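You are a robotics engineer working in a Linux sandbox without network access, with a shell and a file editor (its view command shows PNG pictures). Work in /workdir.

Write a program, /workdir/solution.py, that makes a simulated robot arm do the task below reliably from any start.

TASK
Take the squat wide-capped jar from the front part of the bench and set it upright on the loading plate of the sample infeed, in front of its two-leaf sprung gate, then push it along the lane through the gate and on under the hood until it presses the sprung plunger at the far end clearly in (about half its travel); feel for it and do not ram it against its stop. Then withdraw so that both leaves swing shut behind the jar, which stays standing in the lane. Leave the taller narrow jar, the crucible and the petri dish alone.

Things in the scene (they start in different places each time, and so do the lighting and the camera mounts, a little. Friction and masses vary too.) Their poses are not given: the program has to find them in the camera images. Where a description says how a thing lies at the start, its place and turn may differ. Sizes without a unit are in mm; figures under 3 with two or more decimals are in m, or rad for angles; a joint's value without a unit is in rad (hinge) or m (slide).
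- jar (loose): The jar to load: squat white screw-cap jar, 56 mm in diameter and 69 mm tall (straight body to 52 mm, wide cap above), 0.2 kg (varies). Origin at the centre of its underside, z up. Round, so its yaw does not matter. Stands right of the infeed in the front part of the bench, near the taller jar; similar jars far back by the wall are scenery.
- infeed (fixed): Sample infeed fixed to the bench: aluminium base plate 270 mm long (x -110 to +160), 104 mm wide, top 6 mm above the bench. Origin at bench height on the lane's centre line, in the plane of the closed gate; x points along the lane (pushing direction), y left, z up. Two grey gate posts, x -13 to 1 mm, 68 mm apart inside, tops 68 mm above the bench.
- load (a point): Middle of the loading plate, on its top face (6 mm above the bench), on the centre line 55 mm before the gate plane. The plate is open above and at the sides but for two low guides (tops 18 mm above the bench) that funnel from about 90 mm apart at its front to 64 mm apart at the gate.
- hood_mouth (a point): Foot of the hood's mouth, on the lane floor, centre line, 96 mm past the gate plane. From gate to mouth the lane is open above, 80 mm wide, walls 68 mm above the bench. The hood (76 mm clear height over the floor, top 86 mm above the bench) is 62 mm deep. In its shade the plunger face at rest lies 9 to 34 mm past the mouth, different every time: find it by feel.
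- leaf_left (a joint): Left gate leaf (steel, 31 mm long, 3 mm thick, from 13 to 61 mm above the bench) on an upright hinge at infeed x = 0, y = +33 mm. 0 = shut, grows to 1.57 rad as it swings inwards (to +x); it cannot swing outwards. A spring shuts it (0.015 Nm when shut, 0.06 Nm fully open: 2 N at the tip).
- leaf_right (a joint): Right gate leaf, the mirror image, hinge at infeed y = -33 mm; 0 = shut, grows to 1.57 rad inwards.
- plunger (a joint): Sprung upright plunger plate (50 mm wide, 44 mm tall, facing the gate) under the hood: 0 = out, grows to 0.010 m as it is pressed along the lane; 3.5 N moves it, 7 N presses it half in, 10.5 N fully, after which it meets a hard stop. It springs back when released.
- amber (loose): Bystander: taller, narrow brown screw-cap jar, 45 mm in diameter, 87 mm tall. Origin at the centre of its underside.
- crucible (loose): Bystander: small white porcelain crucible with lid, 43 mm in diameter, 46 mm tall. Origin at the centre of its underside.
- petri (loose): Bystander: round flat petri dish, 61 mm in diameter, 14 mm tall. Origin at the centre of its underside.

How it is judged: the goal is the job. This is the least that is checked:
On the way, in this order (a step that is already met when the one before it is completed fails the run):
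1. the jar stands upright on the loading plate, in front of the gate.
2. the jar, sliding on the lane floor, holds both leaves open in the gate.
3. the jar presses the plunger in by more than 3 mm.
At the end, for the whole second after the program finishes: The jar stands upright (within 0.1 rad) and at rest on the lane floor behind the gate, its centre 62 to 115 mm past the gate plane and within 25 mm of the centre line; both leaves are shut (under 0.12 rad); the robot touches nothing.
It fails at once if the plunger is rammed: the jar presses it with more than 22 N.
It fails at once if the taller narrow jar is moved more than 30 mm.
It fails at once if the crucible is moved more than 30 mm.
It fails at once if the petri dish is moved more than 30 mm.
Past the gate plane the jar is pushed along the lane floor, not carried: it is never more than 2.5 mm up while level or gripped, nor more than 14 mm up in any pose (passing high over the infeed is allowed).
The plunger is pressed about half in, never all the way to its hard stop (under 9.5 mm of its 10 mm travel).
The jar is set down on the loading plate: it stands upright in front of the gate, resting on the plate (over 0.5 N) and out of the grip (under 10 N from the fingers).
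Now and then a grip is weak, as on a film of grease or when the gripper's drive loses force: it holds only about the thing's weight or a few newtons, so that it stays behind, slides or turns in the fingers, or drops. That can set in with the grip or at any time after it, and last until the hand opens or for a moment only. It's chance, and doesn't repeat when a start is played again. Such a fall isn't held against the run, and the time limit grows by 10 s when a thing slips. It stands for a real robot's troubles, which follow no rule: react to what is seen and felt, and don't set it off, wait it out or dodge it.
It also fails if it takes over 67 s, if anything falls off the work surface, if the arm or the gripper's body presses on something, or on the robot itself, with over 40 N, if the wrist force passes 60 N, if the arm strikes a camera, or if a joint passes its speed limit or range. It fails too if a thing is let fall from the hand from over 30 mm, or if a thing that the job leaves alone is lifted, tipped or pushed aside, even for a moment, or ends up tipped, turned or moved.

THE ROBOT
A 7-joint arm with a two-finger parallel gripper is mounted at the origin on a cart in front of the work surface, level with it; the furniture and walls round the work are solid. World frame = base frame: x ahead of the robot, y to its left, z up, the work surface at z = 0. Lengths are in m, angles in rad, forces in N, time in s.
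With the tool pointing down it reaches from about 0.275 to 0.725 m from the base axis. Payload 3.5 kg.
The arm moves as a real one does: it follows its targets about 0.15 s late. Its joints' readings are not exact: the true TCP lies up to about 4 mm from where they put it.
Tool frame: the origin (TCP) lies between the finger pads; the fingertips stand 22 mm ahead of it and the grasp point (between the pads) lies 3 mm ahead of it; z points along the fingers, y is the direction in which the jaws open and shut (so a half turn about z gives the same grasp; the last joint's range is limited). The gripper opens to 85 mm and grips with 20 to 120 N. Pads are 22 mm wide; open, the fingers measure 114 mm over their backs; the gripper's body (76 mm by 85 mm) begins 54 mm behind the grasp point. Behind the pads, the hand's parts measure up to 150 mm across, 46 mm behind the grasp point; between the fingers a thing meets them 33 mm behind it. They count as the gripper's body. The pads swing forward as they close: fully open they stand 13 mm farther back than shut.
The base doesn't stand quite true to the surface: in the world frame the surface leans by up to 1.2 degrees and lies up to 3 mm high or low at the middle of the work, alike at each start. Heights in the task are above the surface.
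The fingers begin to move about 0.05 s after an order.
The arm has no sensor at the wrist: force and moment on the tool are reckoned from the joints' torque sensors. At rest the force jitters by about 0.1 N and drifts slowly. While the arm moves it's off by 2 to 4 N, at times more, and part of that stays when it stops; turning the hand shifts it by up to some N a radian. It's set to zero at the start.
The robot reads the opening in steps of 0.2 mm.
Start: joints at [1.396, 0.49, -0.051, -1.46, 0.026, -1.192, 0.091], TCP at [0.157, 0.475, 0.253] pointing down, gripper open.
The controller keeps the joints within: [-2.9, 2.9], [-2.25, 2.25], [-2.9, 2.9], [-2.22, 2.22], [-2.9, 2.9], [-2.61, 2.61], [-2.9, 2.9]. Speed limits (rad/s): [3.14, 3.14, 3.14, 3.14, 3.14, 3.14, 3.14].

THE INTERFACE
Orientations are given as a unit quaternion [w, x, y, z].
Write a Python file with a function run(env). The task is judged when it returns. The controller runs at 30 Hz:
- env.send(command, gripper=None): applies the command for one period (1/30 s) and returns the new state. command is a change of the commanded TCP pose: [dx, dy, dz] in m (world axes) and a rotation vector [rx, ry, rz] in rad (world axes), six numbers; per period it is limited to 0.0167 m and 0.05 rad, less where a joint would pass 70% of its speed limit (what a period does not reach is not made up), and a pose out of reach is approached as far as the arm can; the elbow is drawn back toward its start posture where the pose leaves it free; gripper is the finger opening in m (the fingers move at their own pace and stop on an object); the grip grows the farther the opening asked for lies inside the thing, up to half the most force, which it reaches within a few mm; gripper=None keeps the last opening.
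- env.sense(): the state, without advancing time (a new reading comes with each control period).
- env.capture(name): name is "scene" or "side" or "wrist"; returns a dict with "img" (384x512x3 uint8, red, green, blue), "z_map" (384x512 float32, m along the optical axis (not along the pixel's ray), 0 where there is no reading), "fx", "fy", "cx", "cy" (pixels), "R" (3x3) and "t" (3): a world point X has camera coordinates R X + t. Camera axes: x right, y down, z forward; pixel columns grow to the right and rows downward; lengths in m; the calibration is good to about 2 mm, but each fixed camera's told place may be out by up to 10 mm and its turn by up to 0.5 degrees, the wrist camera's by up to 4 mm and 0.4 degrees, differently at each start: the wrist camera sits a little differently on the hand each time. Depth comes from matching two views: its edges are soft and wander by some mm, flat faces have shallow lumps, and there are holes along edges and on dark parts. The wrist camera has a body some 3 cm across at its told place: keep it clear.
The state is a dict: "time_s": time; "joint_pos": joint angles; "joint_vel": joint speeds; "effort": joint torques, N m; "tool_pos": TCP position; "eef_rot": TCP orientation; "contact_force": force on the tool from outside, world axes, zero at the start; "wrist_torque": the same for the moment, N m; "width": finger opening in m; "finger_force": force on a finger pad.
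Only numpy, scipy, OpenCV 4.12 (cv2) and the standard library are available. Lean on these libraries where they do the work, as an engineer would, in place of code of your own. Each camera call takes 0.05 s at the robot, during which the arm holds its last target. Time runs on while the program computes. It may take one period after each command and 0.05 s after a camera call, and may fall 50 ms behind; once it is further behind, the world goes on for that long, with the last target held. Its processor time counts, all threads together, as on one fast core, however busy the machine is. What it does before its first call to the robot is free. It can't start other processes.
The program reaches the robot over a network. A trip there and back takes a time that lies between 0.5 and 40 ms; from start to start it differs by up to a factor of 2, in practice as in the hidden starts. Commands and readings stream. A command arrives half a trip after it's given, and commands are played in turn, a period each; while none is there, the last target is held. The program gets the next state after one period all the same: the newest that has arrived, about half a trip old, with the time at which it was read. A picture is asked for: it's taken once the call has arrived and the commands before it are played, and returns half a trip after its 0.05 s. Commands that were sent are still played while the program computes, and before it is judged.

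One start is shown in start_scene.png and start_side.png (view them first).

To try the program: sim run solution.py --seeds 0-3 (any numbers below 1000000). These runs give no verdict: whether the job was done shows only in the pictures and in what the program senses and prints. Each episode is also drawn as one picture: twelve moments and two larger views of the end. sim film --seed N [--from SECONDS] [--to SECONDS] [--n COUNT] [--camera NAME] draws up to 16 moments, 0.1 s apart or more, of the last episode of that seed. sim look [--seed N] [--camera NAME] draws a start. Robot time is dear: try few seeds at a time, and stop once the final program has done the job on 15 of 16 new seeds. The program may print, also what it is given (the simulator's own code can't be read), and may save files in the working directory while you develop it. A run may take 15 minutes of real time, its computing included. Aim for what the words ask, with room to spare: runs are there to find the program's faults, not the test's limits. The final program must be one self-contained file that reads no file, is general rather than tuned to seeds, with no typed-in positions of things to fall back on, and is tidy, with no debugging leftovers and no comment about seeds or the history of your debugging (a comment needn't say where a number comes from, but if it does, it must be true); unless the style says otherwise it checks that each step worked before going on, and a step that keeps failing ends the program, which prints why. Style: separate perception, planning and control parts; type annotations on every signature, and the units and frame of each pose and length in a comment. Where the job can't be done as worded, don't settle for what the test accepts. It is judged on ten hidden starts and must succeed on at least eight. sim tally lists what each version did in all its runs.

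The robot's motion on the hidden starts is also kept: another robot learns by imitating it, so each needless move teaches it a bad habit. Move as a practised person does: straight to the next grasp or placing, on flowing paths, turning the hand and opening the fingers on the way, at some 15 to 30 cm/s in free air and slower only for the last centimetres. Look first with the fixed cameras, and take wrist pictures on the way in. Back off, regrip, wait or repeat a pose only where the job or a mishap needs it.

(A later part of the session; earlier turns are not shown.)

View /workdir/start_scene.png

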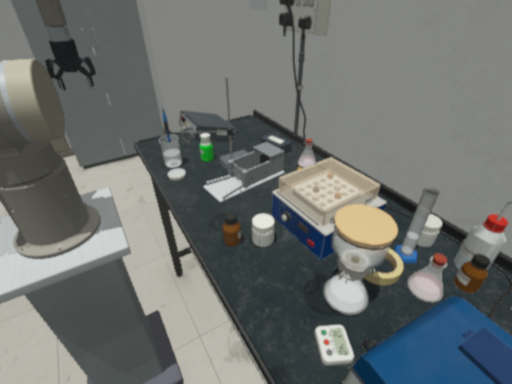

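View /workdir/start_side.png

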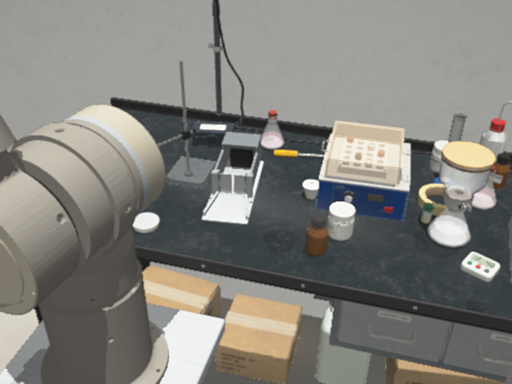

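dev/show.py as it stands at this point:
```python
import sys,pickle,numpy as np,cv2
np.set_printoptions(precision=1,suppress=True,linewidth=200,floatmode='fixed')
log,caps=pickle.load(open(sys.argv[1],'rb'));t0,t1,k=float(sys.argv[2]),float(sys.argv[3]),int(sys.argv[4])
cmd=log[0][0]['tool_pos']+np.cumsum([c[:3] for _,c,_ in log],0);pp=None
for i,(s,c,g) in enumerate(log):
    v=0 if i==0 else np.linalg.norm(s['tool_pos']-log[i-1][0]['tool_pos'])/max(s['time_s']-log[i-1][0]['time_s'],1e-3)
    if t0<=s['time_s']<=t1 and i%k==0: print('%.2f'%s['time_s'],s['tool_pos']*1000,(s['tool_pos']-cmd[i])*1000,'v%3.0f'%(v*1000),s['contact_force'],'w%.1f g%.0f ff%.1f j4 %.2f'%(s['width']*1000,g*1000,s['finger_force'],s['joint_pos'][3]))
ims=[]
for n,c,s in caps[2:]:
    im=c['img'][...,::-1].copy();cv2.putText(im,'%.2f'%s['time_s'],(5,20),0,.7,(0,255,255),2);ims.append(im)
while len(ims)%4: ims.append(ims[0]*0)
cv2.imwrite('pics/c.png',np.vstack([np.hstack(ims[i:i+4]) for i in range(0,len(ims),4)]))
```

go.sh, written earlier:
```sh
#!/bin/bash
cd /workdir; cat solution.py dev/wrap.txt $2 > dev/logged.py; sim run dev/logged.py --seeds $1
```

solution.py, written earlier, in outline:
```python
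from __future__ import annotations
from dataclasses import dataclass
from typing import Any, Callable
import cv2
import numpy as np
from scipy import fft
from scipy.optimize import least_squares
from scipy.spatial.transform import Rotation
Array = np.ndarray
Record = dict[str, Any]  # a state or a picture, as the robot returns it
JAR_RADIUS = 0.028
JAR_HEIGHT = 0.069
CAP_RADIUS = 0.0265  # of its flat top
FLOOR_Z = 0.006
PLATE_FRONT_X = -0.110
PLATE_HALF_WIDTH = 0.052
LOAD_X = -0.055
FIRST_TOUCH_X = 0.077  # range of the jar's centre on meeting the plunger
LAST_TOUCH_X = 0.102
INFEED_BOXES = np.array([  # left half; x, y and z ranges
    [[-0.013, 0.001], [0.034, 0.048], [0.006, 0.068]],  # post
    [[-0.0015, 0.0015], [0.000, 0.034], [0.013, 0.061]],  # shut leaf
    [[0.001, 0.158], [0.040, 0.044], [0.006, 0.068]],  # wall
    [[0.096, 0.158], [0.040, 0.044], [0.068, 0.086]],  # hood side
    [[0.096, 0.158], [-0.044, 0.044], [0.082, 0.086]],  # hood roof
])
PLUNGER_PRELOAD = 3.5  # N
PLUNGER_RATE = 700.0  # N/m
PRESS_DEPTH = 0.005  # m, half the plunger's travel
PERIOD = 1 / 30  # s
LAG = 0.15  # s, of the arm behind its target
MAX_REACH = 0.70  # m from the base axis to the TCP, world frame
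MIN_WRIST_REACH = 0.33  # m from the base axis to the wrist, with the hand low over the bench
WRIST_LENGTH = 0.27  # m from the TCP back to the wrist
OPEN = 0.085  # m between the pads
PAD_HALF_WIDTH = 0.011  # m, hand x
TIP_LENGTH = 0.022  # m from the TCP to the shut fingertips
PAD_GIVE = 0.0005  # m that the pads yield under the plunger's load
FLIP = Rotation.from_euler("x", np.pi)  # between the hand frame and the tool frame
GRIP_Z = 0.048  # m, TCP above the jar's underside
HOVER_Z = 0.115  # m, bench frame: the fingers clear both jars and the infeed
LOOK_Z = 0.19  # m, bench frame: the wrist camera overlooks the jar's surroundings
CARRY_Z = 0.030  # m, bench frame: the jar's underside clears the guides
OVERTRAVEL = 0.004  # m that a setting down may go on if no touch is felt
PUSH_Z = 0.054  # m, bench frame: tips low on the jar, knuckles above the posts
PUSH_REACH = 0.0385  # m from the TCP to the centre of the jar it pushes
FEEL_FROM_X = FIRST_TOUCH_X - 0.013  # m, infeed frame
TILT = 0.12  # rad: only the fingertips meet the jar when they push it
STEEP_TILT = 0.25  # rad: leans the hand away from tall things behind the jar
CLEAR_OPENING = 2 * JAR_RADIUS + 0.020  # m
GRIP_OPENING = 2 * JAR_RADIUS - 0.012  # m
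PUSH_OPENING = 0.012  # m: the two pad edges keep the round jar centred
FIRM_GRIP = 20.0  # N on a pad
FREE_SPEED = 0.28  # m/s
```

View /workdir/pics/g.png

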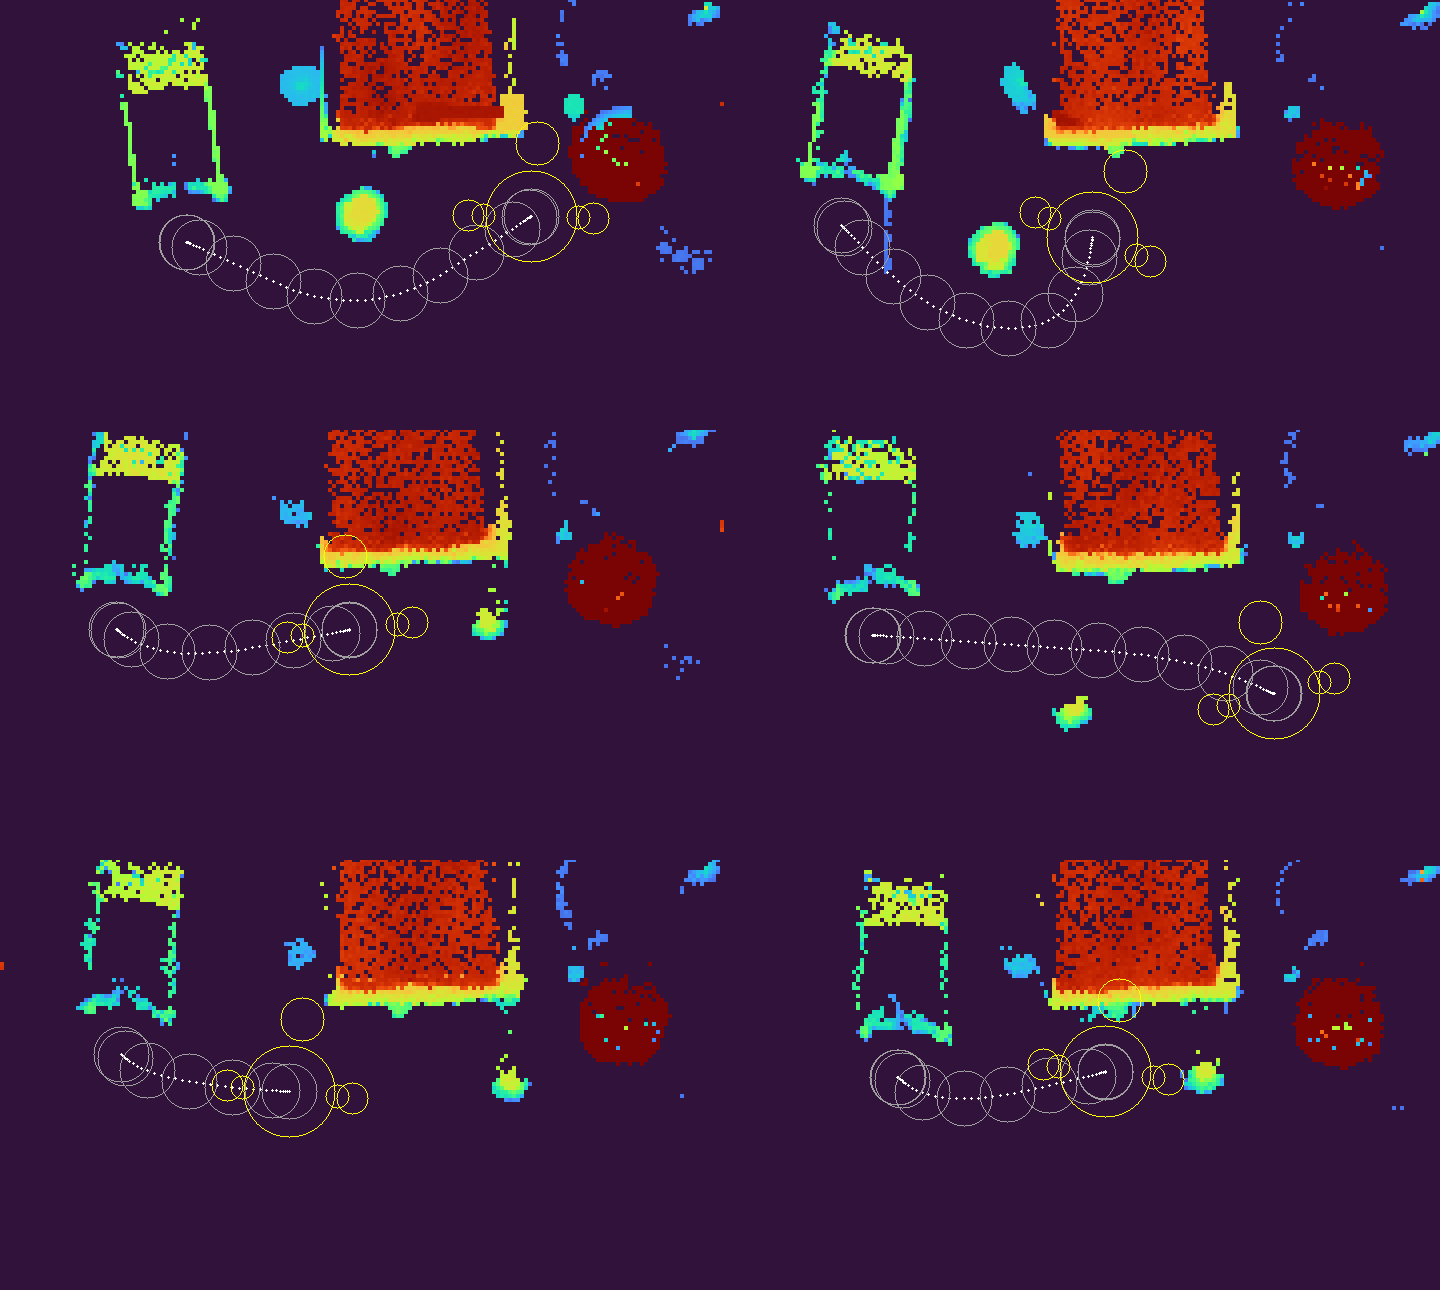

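```bash
cd /workdir; dev/go.sh 1-4
```

```text
seed 1: ran (19.85 s, 0.07 s of it while the program computed)
  peaks (forces smoothed over 0.04 s; joint_speed as a share of its limit): {'wrist_N': 18.5, 'joint_speed': 0.25}
  printed:
    The jar slipped in the fingers.
    The jar is not on the loading plate yet: taking it again.
    The jar slipped in the fingers.
    The jar is not on the loading plate yet: taking it again.
    Plunger felt with the jar at 88 mm, pressed 5.5 mm with 9.9 N.
    Stopped: the jar is not seen standing in the lane.
    /workdir/data/r_223832944.pkl end time 18.5417
seed 2: ran (21.37 s, 0.08 s of it while the program computed)
  peaks (forces smoothed over 0.04 s; joint_speed as a share of its limit): {'wrist_N': 20.4, 'joint_speed': 0.24}
  printed:
    The jar slipped in the fingers.
    The jar is not on the loading plate yet: taking it again.
    The jar slipped in the fingers.
    The jar is not on the loading plate yet: taking it again.
    The jar slipped in the fingers.
    The jar is not on the loading plate yet: taking it again.
    Plunger felt with the jar at 91 mm, pressed 5.5 mm with 9.0 N.
    Stopped: the jar is not seen standing in the lane.
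    /workdir/data/r_223851048.pkl end time 20.0583
seed 3: ran (13.42 s, 0.08 s of it while the program computed)
  peaks (forces smoothed over 0.04 s; joint_speed as a share of its limit): {'wrist_N': 20.38, 'joint_speed': 0.24}
  printed:
    The jar slipped in the fingers.
    The jar is not on the loading plate yet: taking it again.
    Stopped: the fingers cannot close behind the jar.
    /workdir/data/r_223808224.pkl end time 12.0917
seed 4: ran (16.65 s, 0.07 s of it while the program computed)
  peaks (forces smoothed over 0.04 s; joint_speed as a share of its limit): {'wrist_N': 19.95, 'joint_speed': 0.21}
  printed:
    The jar slipped in the fingers.
    The jar is not on the loading plate yet: taking it again.
    Plunger felt with the jar at 90 mm, pressed 5.3 mm with 9.6 N.
    Stopped: the jar is not seen standing in the lane.
    /workdir/data/r_223817565.pkl end time 15.3417
seed 1 drawn, picture: /workdir/pics/film_13_1.png
seed 2 drawn, picture: /workdir/pics/film_13_2.png
seed 3 drawn, picture: /workdir/pics/film_13_3.png
seed 4 drawn, picture: /workdir/pics/film_13_4.png
4 run
```

```bash
cd /workdir; python3 dev/show.py data/r_223808224.pkl 4.3 12.1 2; cat > dev/t3.py <<'E'
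import sys,pickle;sys.path.insert(0,'.')
from solution import *
np.set_printoptions(precision=1,suppress=True,linewidth=200,floatmode='fixed')
for f in sys.argv[1:]:
    log,caps=pickle.load(open(f,'rb'));print(f)
    w=WristCamera(caps[0][1],log[0][0])
    for n,c,s in caps[3:]:
        if n!='wrist':continue
        t=-(tool_rotation(s)*FLIP).as_euler('ZYX')[1];h=w.held_jar(c,t)
        print('%.2f w%.1f ff%.0f'%(s['time_s'],s['width']*1000,s['finger_force']),s['tool_pos']*1000,h and (h.top*1000,h.at(0)*1000,round(h.lean,3)))
E
python3 dev/t3.py data/r_2238*
```

View /workdir/pics/c.png

```text
4.34 [ 414.0 -416.6  190.0] [ 7.0 34.1 16.4] v247 [-1.5 -2.9 -1.0] w76.0 g76 ff0.0 j4 -1.22
4.41 [ 410.9 -431.0  185.8] [ 6.2 30.1 20.6] v224 [-0.9 -2.1 -0.8] w76.0 g76 ff0.0 j4 -1.19
4.47 [ 408.2 -443.8  180.3] [ 5.2 25.3 24.5] v211 [-0.4 -1.6  0.3] w76.0 g76 ff0.0 j4 -1.17
4.62 [ 402.2 -465.0  161.7] [ 0.5 10.3 17.1] v190 [ 0.0 -0.6 -1.4] w76.0 g76 ff0.0 j4 -1.14
4.69 [ 400.8 -468.8  155.2] [-0.1 10.8 22.5] v 91 [-1.5 -1.3 -2.7] w76.0 g76 ff0.0 j4 -1.14
4.76 [ 402.7 -472.6  151.1] [ 1.8  9.7 31.4] v 98 [-0.8 -0.3 -0.3] w76.0 g76 ff0.0 j4 -1.14
4.83 [ 403.5 -477.2  142.8] [ 2.3  5.8 37.0] v159 [-0.9  0.0  1.0] w76.0 g76 ff0.0 j4 -1.13
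4.89 [ 403.5 -481.1  131.1] [ 2.0  1.6 41.5] v190 [-1.0 -1.5 -0.3] w76.0 g76 ff0.0 j4 -1.14
4.96 [ 403.8 -483.1  117.6] [ 2.2 -0.8 42.4] v213 [-0.5 -2.2 -1.7] w76.0 g76 ff0.0 j4 -1.14
5.03 [ 403.9 -483.1  102.3] [ 2.4 -1.1 38.7] v234 [ 1.2 -2.2 -1.5] w76.0 g76 ff0.0 j4 -1.15
5.09 [ 403.7 -482.2   87.2] [ 2.3 -0.5 32.3] v221 [ 1.2 -2.0 -1.4] w76.0 g76 ff0.0 j4 -1.17
5.16 [ 403.5 -481.5   74.2] [ 2.0  0.1 25.7] v186 [-0.1 -1.1 -3.1] w76.0 g76 ff0.0 j4 -1.17
5.22 [ 403.3 -481.1   63.9] [ 1.9  0.4 20.2] v143 [ 0.3 -0.6 -3.2] w76.0 g76 ff0.0 j4 -1.18
5.29 [ 403.2 -480.9   56.4] [ 1.8  0.4 16.3] v103 [ 0.5 -0.6 -2.3] w76.0 g76 ff0.0 j4 -1.19
5.36 [ 403.2 -481.1   51.1] [ 1.8  0.2 12.7] v 73 [ 0.2 -1.5 -1.8] w76.0 g76 ff0.0 j4 -1.19
5.42 [ 403.1 -481.2   47.2] [1.7 0.1 8.8] v 53 [ 0.4 -1.9 -1.6] w76.0 g44 ff0.0 j4 -1.19
5.49 [ 403.0 -481.2   44.7] [1.6 0.1 6.4] v 31 [ 0.9 -2.2 -1.5] w69.1 g44 ff0.0 j4 -1.20
5.56 [ 402.9 -481.2   43.7] [1.5 0.1 5.4] v 11 [ 1.1 -1.6 -1.4] w59.5 g44 ff0.0 j4 -1.20
5.62 [ 403.4 -482.2   44.3] [ 1.9 -0.9  5.9] v 32 [ 3.3 -4.8 -3.1] w53.9 g44 ff63.6 j4 -1.20
5.69 [ 403.4 -482.3   43.9] [ 0.1 -0.2  5.1] v  8 [ 2.0 -1.5 10.4] w53.9 g44 ff64.9 j4 -1.20
5.76 [ 403.4 -482.3   43.9] [ 0.2 -0.2  5.0] v  1 [ 0.1 -1.2 13.7] w53.9 g44 ff65.1 j4 -1.20
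5.83 [ 403.4 -482.5   43.9] [ 0.2 -0.4  5.0] v  5 [-0.3  1.0 15.2] w53.9 g44 ff65.2 j4 -1.20
5.89 [ 403.7 -482.9   44.0] [ 0.4 -0.8  5.0] v  5 [-1.3  0.5 14.6] w53.9 g44 ff65.2 j4 -1.20
5.96 [ 403.8 -483.0   44.0] [ 0.6 -0.9  5.0] v  3 [-1.2  0.1 14.4] w53.9 g44 ff65.2 j4 -1.20
6.03 [ 403.9 -483.1   44.0] [ 0.6 -1.0  5.0] v  1 [-1.5  0.4 14.6] w53.9 g44 ff65.2 j4 -1.20
6.09 [ 403.9 -483.1   44.0] [ 0.6 -1.0  5.0] v  0 [-1.5  0.5 14.6] w53.9 g44 ff65.2 j4 -1.21
6.16 [ 403.9 -483.1   44.0] [ 0.6 -1.0  5.0] v  0 [-1.5  0.5 14.5] w53.9 g44 ff65.2 j4 -1.21
6.22 [ 403.9 -483.1   44.0] [ 0.6 -1.0  5.1] v  0 [-1.5  0.5 14.6] w53.9 g44 ff65.2 j4 -1.21
6.29 [ 403.9 -483.1   44.0] [ 0.6 -1.0  5.1] v  0 [-1.5  0.5 14.6] w53.9 g44 ff65.2 j4 -1.21
6.44 [ 403.9 -483.1   44.0] [ 0.6 -1.0  5.4] v  0 [-1.5  0.5 14.5] w53.9 g44 ff65.2 j4 -1.21
6.51 [ 403.9 -483.1   44.0] [ 0.6 -1.0  5.0] v  0 [-1.6  0.6 15.1] w53.9 g76 ff65.2 j4 -1.21
6.58 [ 404.2 -483.1   43.6] [ 0.9 -1.0  4.6] v 14 [ 2.0 -2.4 -0.5] w56.3 g76 ff0.0 j4 -1.21
6.72 [ 404.5 -481.6   42.3] [1.2 0.6 3.4] v  7 [ 1.2 -0.8 -0.1] w75.6 g76 ff0.0 j4 -1.21
6.79 [ 404.3 -481.6   42.3] [0.9 0.8 3.4] v  3 [ 0.8 -0.6 -0.6] w76.0 g76 ff0.0 j4 -1.22
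6.86 [ 404.4 -482.0   42.6] [1.0 0.8 3.9] v 11 [ 0.4 -0.7 -0.7] w76.0 g76 ff0.0 j4 -1.22
6.92 [ 404.5 -482.3   42.6] [0.9 1.0 4.0] v  4 [ 0.2 -1.0 -0.9] w76.0 g76 ff0.0 j4 -1.22
6.99 [ 403.9 -481.5   42.2] [0.3 1.9 3.6] v 14 [-0.1 -1.4 -1.1] w76.0 g76 ff0.0 j4 -1.21
7.06 [ 404.4 -482.1   42.8] [0.7 1.4 4.3] v 24 [ 0.1 -2.1 -0.7] w76.0 g44 ff0.0 j4 -1.21
7.12 [ 405.2 -483.3   43.7] [1.6 0.2 5.2] v 22 [ 0.2 -3.2 -1.5] w73.7 g44 ff0.0 j4 -1.21
7.19 [ 405.3 -483.7   43.8] [ 1.7 -0.1  5.3] v  3 [ 0.3 -2.3 -1.3] w64.4 g44 ff0.0 j4 -1.21
7.26 [ 405.0 -483.6   43.8] [ 1.4 -0.1  5.2] v  5 [ 2.0 -3.9 21.4] w54.8 g44 ff19.8 j4 -1.21
7.33 [ 405.1 -484.1   44.1] [ 1.5 -0.5  4.7] v 18 [-0.1 -3.2  1.1] w53.9 g44 ff64.5 j4 -1.21
7.39 [ 405.3 -484.2   44.1] [ 1.6 -0.6  2.0] v  2 [-0.4 -2.3  4.9] w53.9 g44 ff64.6 j4 -1.21
7.46 [ 405.3 -484.2   44.1] [ 1.4 -0.6 -4.1] v  1 [ 0.1 -3.4  4.2] w53.9 g44 ff64.7 j4 -1.21
7.53 [ 404.4 -483.0   44.3] [ -0.8  -0.8 -11.6] v 37 [ 0.1 -2.6 -4.6] w53.9 g44 ff63.9 j4 -1.21
7.59 [ 403.6 -481.0   47.1] [ -4.2  -1.9 -13.8] v 65 [ 0.5 -2.2 -5.5] w53.9 g44 ff63.9 j4 -1.21
7.66 [ 404.3 -481.3   54.3] [-7.4 -6.9 -9.1] v119 [ 0.2 -1.6 -3.7] w53.9 g44 ff63.9 j4 -1.21
7.81 [ 413.7 -477.6   67.9] [ -3.7 -10.3   4.0] v115 [ 0.7 -2.3 -3.6] w53.9 g44 ff63.9 j4 -1.21
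7.88 [ 417.3 -472.9   68.9] [ -7.2 -15.4   4.8] v 79 [ 2.0 -1.6 -3.7] w53.9 g44 ff63.9 j4 -1.21
7.94 [ 417.6 -468.6   68.0] [-14.5 -23.3   3.6] v 67 [-0.8 -2.8 -3.9] w53.9 g44 ff63.9 j4 -1.22
8.01 [ 421.5 -461.9   67.5] [-17.3 -29.3   2.8] v143 [-1.5 -3.2 -4.0] w53.9 g44 ff63.9 j4 -1.23
8.07 [ 429.2 -450.6   67.7] [-15.5 -31.2   2.6] v220 [-0.4 -2.6 -4.4] w53.9 g44 ff63.9 j4 -1.25
8.14 [ 437.1 -437.7   68.1] [-12.5 -31.9   2.7] v224 [-0.1 -2.0 -5.7] w53.9 g44 ff63.9 j4 -1.27
8.21 [ 443.6 -424.8   68.6] [-10.1 -32.8   2.9] v215 [-0.1 -2.5 -4.9] w53.9 g44 ff63.9 j4 -1.29
8.28 [ 449.0 -411.6   69.1] [ -8.0 -33.7   3.0] v215 [ 0.2 -1.3 -3.9] w53.9 g44 ff63.9 j4 -1.31
8.34 [ 453.6 -397.9   69.6] [ -5.8 -34.2   3.1] v217 [-0.2 -2.8 -3.5] w53.9 g44 ff63.9 j4 -1.34
8.41 [ 457.4 -384.0   70.0] [ -3.7 -34.6   3.2] v217 [ 0.8 -2.9 -4.1] w53.9 g44 ff63.9 j4 -1.36
8.47 [ 460.4 -369.9   70.5] [ -1.8 -34.8   3.3] v217 [-0.8 -1.5 -4.6] w53.9 g44 ff63.9 j4 -1.39
8.54 [ 462.5 -355.6   71.0] [ -0.0 -35.0   3.4] v216 [ 0.5 -2.2 -4.6] w53.9 g44 ff63.9 j4 -1.42
8.61 [ 464.0 -341.3   71.5] [  1.6 -35.1   3.5] v216 [ 1.0 -1.4 -4.8] w53.9 g44 ff63.9 j4 -1.45
8.68 [ 464.8 -326.9   72.0] [  2.7 -35.1   3.6] v216 [-0.2 -1.8 -3.6] w53.9 g44 ff63.9 j4 -1.48
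8.74 [ 465.1 -312.5   72.5] [  3.2 -35.2   3.7] v215 [-1.2 -0.1 -3.9] w53.9 g44 ff63.9 j4 -1.51
8.81 [ 465.0 -298.2   73.0] [  3.3 -35.2   3.8] v216 [ 0.3 -2.0 -3.7] w53.9 g44 ff63.9 j4 -1.54
8.88 [ 464.9 -283.8   73.5] [  3.4 -35.3   3.9] v216 [-0.6 -2.1 -3.9] w53.9 g44 ff63.9 j4 -1.57
8.94 [ 464.7 -269.4   73.9] [  3.5 -35.3   4.0] v216 [ 1.0 -1.5 -4.3] w53.9 g44 ff63.9 j4 -1.60
9.01 [ 464.5 -254.9   74.4] [  3.6 -35.3   4.1] v217 [ 1.0 -2.4 -3.9] w53.9 g44 ff63.9 j4 -1.62
9.07 [ 464.3 -240.5   74.9] [  3.6 -35.3   4.1] v217 [-0.4 -1.0 -4.1] w53.9 g44 ff63.9 j4 -1.65
9.14 [ 464.1 -226.1   75.3] [  3.7 -35.3   4.2] v216 [-0.2 -2.5 -3.4] w53.9 g44 ff63.9 j4 -1.67
9.29 [ 463.7 -193.8   76.3] [  3.5 -17.4   4.8] v215 [-0.8  0.7 -4.2] w53.9 g44 ff63.9 j4 -1.71
9.36 [ 463.7 -185.1   76.6] [  3.8 -23.1   4.7] v 98 [-0.5 -0.3 -4.9] w53.9 g44 ff63.9 j4 -1.73
9.43 [ 462.9 -179.3   76.9] [  3.2 -31.8   4.6] v105 [-0.8 -4.7 -4.1] w53.9 g44 ff63.9 j4 -1.74
9.49 [ 463.2 -167.5   77.2] [  3.7 -34.4   4.6] v194 [ 0.7 -2.6 -2.7] w53.9 g44 ff63.9 j4 -1.75
9.56 [ 462.8 -153.6   77.4] [  3.6 -34.9   4.4] v211 [ 0.8 -2.9 -3.9] w53.9 g44 ff63.9 j4 -1.76
9.62 [ 462.6 -139.3   77.8] [  3.6 -33.9   4.4] v216 [ 0.1 -2.2 -3.9] w53.9 g44 ff63.9 j4 -1.78
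9.69 [ 462.4 -124.9   78.3] [  3.6 -29.8   5.0] v215 [-0.6 -2.1 -3.1] w53.9 g44 ff63.9 j4 -1.79
9.76 [ 462.3 -111.1   78.7] [  3.7 -23.3   7.9] v202 [-0.2 -1.9 -3.1] w53.9 g44 ff63.9 j4 -1.80
9.82 [462.3 -99.5  78.6] [  3.8 -16.1  12.2] v164 [ 0.3 -1.3 -3.8] w53.9 g44 ff63.9 j4 -1.81
9.97 [462.7 -84.1  75.0] [ 3.8 -2.8 12.5] v 69 [ 0.1 -0.6 -3.0] w53.9 g44 ff63.9 j4 -1.82
10.04 [461.7 -83.0  72.6] [ 1.9 -2.5 13.1] v 38 [-0.4 -0.7 -2.7] w53.9 g44 ff63.9 j4 -1.82
10.11 [461.5 -82.4  69.6] [ 0.9 -2.4 12.5] v 50 [ 0.4 -0.8 -3.6] w53.9 g44 ff63.9 j4 -1.83
10.18 [461.2 -82.5  66.3] [ 0.2 -2.5 11.0] v 48 [ 0.1 -2.2 -3.1] w53.9 g44 ff63.9 j4 -1.83
10.24 [461.4 -82.1  63.3] [ 0.4 -2.2  9.3] v 46 [ 0.1 -3.3 -4.0] w53.9 g44 ff63.9 j4 -1.83
10.31 [462.1 -80.6  60.9] [ 1.1 -0.8  8.0] v 41 [-0.2 -2.2 -4.4] w53.9 g44 ff63.9 j4 -1.83
10.38 [462.4 -79.8  59.2] [1.4 0.0 7.2] v 26 [-0.6 -2.3 -4.7] w53.9 g44 ff63.9 j4 -1.83
10.44 [462.3 -79.5  57.9] [1.3 0.3 6.7] v 18 [-1.6 -1.7 -4.5] w53.9 g44 ff63.9 j4 -1.83
10.51 [462.3 -79.5  56.9] [1.3 0.3 6.5] v 14 [-1.5 -1.9 -3.7] w53.9 g44 ff63.9 j4 -1.83
10.57 [462.8 -79.7  56.5] [ 0.5 -0.2  5.1] v 16 [-0.9 -1.7  2.7] w53.9 g44 ff64.3 j4 -1.83
10.64 [463.5 -80.0  56.4] [ 1.1 -0.5  4.9] v 13 [-4.1 -0.5 18.2] w53.9 g76 ff65.7 j4 -1.83
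10.71 [464.0 -80.2  56.0] [ 1.6 -0.7  4.5] v 13 [ 0.9 -2.8 -1.0] w56.3 g76 ff0.0 j4 -1.83
10.86 [463.1 -79.4  54.8] [0.7 0.2 2.5] v  4 [-0.2 -1.8 -1.1] w75.6 g76 ff0.0 j4 -1.84
10.93 [463.2 -79.4  54.9] [ 0.8  0.2 -0.0] v  7 [-0.6 -1.8 -1.1] w76.0 g68 ff0.0 j4 -1.84
10.99 [463.6 -79.3  55.7] [ 1.2  0.5 -5.1] v 15 [-0.0 -1.9 -1.9] w69.3 g68 ff0.0 j4 -1.84
11.06 [463.3 -78.8  57.5] [  0.8   1.2 -12.2] v 37 [-0.1 -2.0 -1.6] w68.1 g68 ff0.0 j4 -1.84
11.12 [461.6 -78.6  61.6] [ -0.8   1.7 -20.1] v 76 [ 0.2 -1.3 -2.9] w68.1 g68 ff0.0 j4 -1.84
11.19 [461.3 -79.2  69.3] [ -1.2   1.6 -26.5] v131 [-0.4 -1.0 -2.7] w68.1 g68 ff0.0 j4 -1.83
11.26 [462.1 -79.8  80.2] [ -0.2   1.1 -27.7] v174 [-0.9 -1.5 -3.6] w68.1 g68 ff0.0 j4 -1.83
11.32 [462.7 -80.2  93.0] [  2.8   0.5 -23.7] v195 [ 0.6 -1.9 -3.1] w68.1 g68 ff0.0 j4 -1.82
11.39 [463.2 -80.5 105.5] [  7.4  -0.6 -17.0] v183 [-0.2 -2.7 -0.9] w68.1 g68 ff0.0 j4 -1.81
11.46 [462.1 -80.5 115.9] [ 12.6  -1.8 -10.1] v147 [ 0.2 -1.4 -2.0] w68.1 g68 ff0.0 j4 -1.81
11.53 [460.0 -80.1 123.7] [19.2 -3.2 -3.5] v114 [ 0.5 -2.0 -1.5] w68.1 g68 ff0.0 j4 -1.81
11.59 [455.4 -79.1 128.6] [22.8 -4.0  3.0] v107 [ 0.2 -2.0 -0.9] w68.1 g68 ff0.0 j4 -1.82
11.66 [446.6 -77.5 130.3] [19.9 -3.8  8.5] v149 [ 0.3 -1.9 -1.1] w68.1 g66 ff0.0 j4 -1.84
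11.72 [437.6 -76.1 129.8] [14.7 -3.4 14.2] v128 [-1.3 -2.3 -1.4] w66.7 g59 ff0.0 j4 -1.86
11.79 [431.1 -74.5 127.1] [10.2 -2.5 21.1] v102 [-0.9 -2.6 -1.3] w61.1 g46 ff0.0 j4 -1.88
11.86 [427.0 -73.6 122.5] [ 6.3 -2.0 29.1] v 94 [-0.4 -1.1 -1.8] w51.8 g32 ff0.0 j4 -1.90
11.93 [424.8 -73.4 115.7] [ 4.2 -2.0 34.8] v121 [ 0.3 -0.9 -0.4] w41.8 g15 ff0.0 j4 -1.92
11.99 [423.8 -72.1 104.9] [ 3.1 -1.0 33.7] v172 [ 0.3 -1.6 -1.3] w31.7 g12 ff0.0 j4 -1.93
12.06 [422.8 -71.7  93.1] [ 2.2 -0.8 29.0] v176 [-8.4 -3.2 35.4] w21.7 g12 ff14.9 j4 -1.94
data/r_223808224.pkl
4.59 w76.0 ff0 [ 403.4 -461.3  166.2] None
6.41 w53.9 ff65 [ 403.9 -483.1   44.0] (array([-1.7,  0.4, 20.6]), array([ -1.5,   0.0, -48.4]), 0.006)
6.69 w72.6 ff0 [ 404.4 -481.5   42.2] (array([-1.6, -0.6, 22.5]), array([ -1.9,  -1.4, -46.5]), 0.013)
7.78 w53.9 ff64 [ 410.9 -479.6   65.9] (array([-1.5,  0.2, 20.3]), array([ -1.8,  -0.2, -48.7]), 0.007)
9.26 w53.9 ff64 [ 463.7 -200.8   76.1] (array([-1.7,  0.2, 20.4]), array([ -2.1,  -0.2, -48.6]), 0.007)
9.91 w53.9 ff64 [462.7 -88.9  77.2] (array([-1.5,  0.3, 20.4]), array([ -2.1,  -0.1, -48.6]), 0.01)
10.82 w72.6 ff0 [463.1 -79.5  54.9] (array([-0.1, -0.4, 22.4]), array([ -0.7,  -0.7, -46.6]), 0.009)
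data/r_223817565.pkl
3.77 w76.0 ff0 [ 445.9 -204.0  175.6] None
5.53 w53.5 ff64 [ 443.3 -223.0   43.6] (array([-1.5,  0.2, 20.3]), array([ -2.3,  -0.1, -48.7]), 0.011)
5.74 w72.3 ff0 [ 443.1 -222.0   42.6] (array([-0.4, -0.8, 21.6]), array([ -1.5,  -1.2, -47.4]), 0.016)
7.01 w53.4 ff63 [ 441.9 -165.7   71.9] (array([-1.5, -0.0, 20.9]), array([ -2.4,  -0.2, -48.1]), 0.014)
7.74 w53.4 ff63 [472.2 -50.7  73.8] (array([-1.5,  0.0, 20.9]), array([ -2.1,  -0.2, -48.1]), 0.01)
8.64 w71.0 ff0 [480.0 -47.0  50.8] (array([ 0.1,  0.0, 22.4]), array([ -1.2,  -0.1, -46.6]), 0.018)
15.34 w12.1 ff0 [513.0 -53.7 142.2] None
data/r_223832944.pkl
4.47 w76.0 ff0 [ 450.7 -445.8  166.8] None
6.28 w53.7 ff64 [ 454.4 -463.9   42.8] (array([-1.5,  0.2, 20.8]), array([ -2.1,  -0.4, -48.2]), 0.012)
6.55 w72.5 ff0 [ 454.0 -462.2   40.9] (array([-0.9, -1.5, 23.0]), array([ -1.1,  -2.5, -46.0]), 0.015)
7.88 w53.7 ff64 [ 456.0 -465.2   42.7] (array([-1.5,  0.3, 20.8]), array([ -1.8,   0.1, -48.2]), 0.005)
8.26 w72.5 ff0 [ 456.0 -463.8   41.2] (array([-0.6, -1.3, 22.8]), array([ -1.2,  -2.3, -46.2]), 0.017)
9.12 w53.7 ff63 [ 453.1 -459.8   64.4] (array([-0.8, -0.0, 20.4]), array([ -0.3,   0.8, -48.6]), 0.015)
10.33 w53.7 ff63 [ 377.8 -246.2   75.0] (array([-0.6, -0.3, 20.5]), array([ -0.3,   0.7, -48.5]), 0.014)
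11.03 w53.7 ff63 [ 424.8 -128.8   76.2] (array([-1.0, -0.3, 20.5]), array([  0.1,   0.7, -48.5]), 0.021)
11.88 w72.5 ff0 [ 429.9 -118.9   54.3] (array([ 0.1,  0.3, 21.5]), array([  0.0,  -0.4, -47.5]), 0.01)
18.54 w12.1 ff0 [ 463.8 -115.4  144.1] (array([-11.9,   1.0,  -0.6]), array([  4.7,  35.4, -58.0]), 0.587)
data/r_223851048.pkl
3.91 w76.0 ff0 [ 460.7 -273.4  172.7] None
5.68 w53.5 ff64 [ 465.3 -291.9   45.3] (array([-1.8, -0.1, 20.0]), array([ -2.5,  -0.7, -49.0]), 0.014)
5.89 w71.2 ff0 [ 465.4 -290.6   44.1] (array([-1.6, -1.3, 21.6]), array([ -1.5,  -2.2, -47.4]), 0.012)
8.41 w53.7 ff65 [ 467.4 -293.8   45.3] (array([-1.8,  0.0, 20.0]), array([ -2.4,   0.2, -49.0]), 0.009)
8.62 w72.5 ff0 [ 467.7 -292.5   44.2] (array([-1.6, -0.3, 21.5]), array([ -2.1,  -1.1, -47.5]), 0.015)
9.47 w53.7 ff64 [ 469.2 -294.3   44.6] (array([-1.1,  0.3, 20.7]), array([ -1.6,   0.3, -48.3]), 0.007)
9.69 w72.5 ff0 [ 469.6 -292.8   43.6] (array([-0.4, -0.5, 22.0]), array([ -0.9,  -1.2, -47.0]), 0.012)
10.84 w53.7 ff63 [ 469.4 -288.3   69.3] (array([-0.9, -0.0, 21.0]), array([ -0.5,  -0.3, -48.0]), 0.007)
11.53 w53.7 ff63 [ 443.9 -173.0   75.4] (array([-0.8,  0.0, 21.0]), array([ -0.7,  -0.3, -48.0]), 0.005)
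12.24 w53.7 ff63 [456.3 -60.0  76.2] (array([-1.1, -0.3, 21.0]), array([ -0.8,  -0.5, -48.0]), 0.005)
13.15 w71.4 ff0 [462.2 -55.9  53.9] (array([-0.0, -0.0, 22.2]), array([ -0.2,  -0.3, -46.8]), 0.005)
20.06 w12.1 ff0 [495.5 -62.3 144.9] None
```

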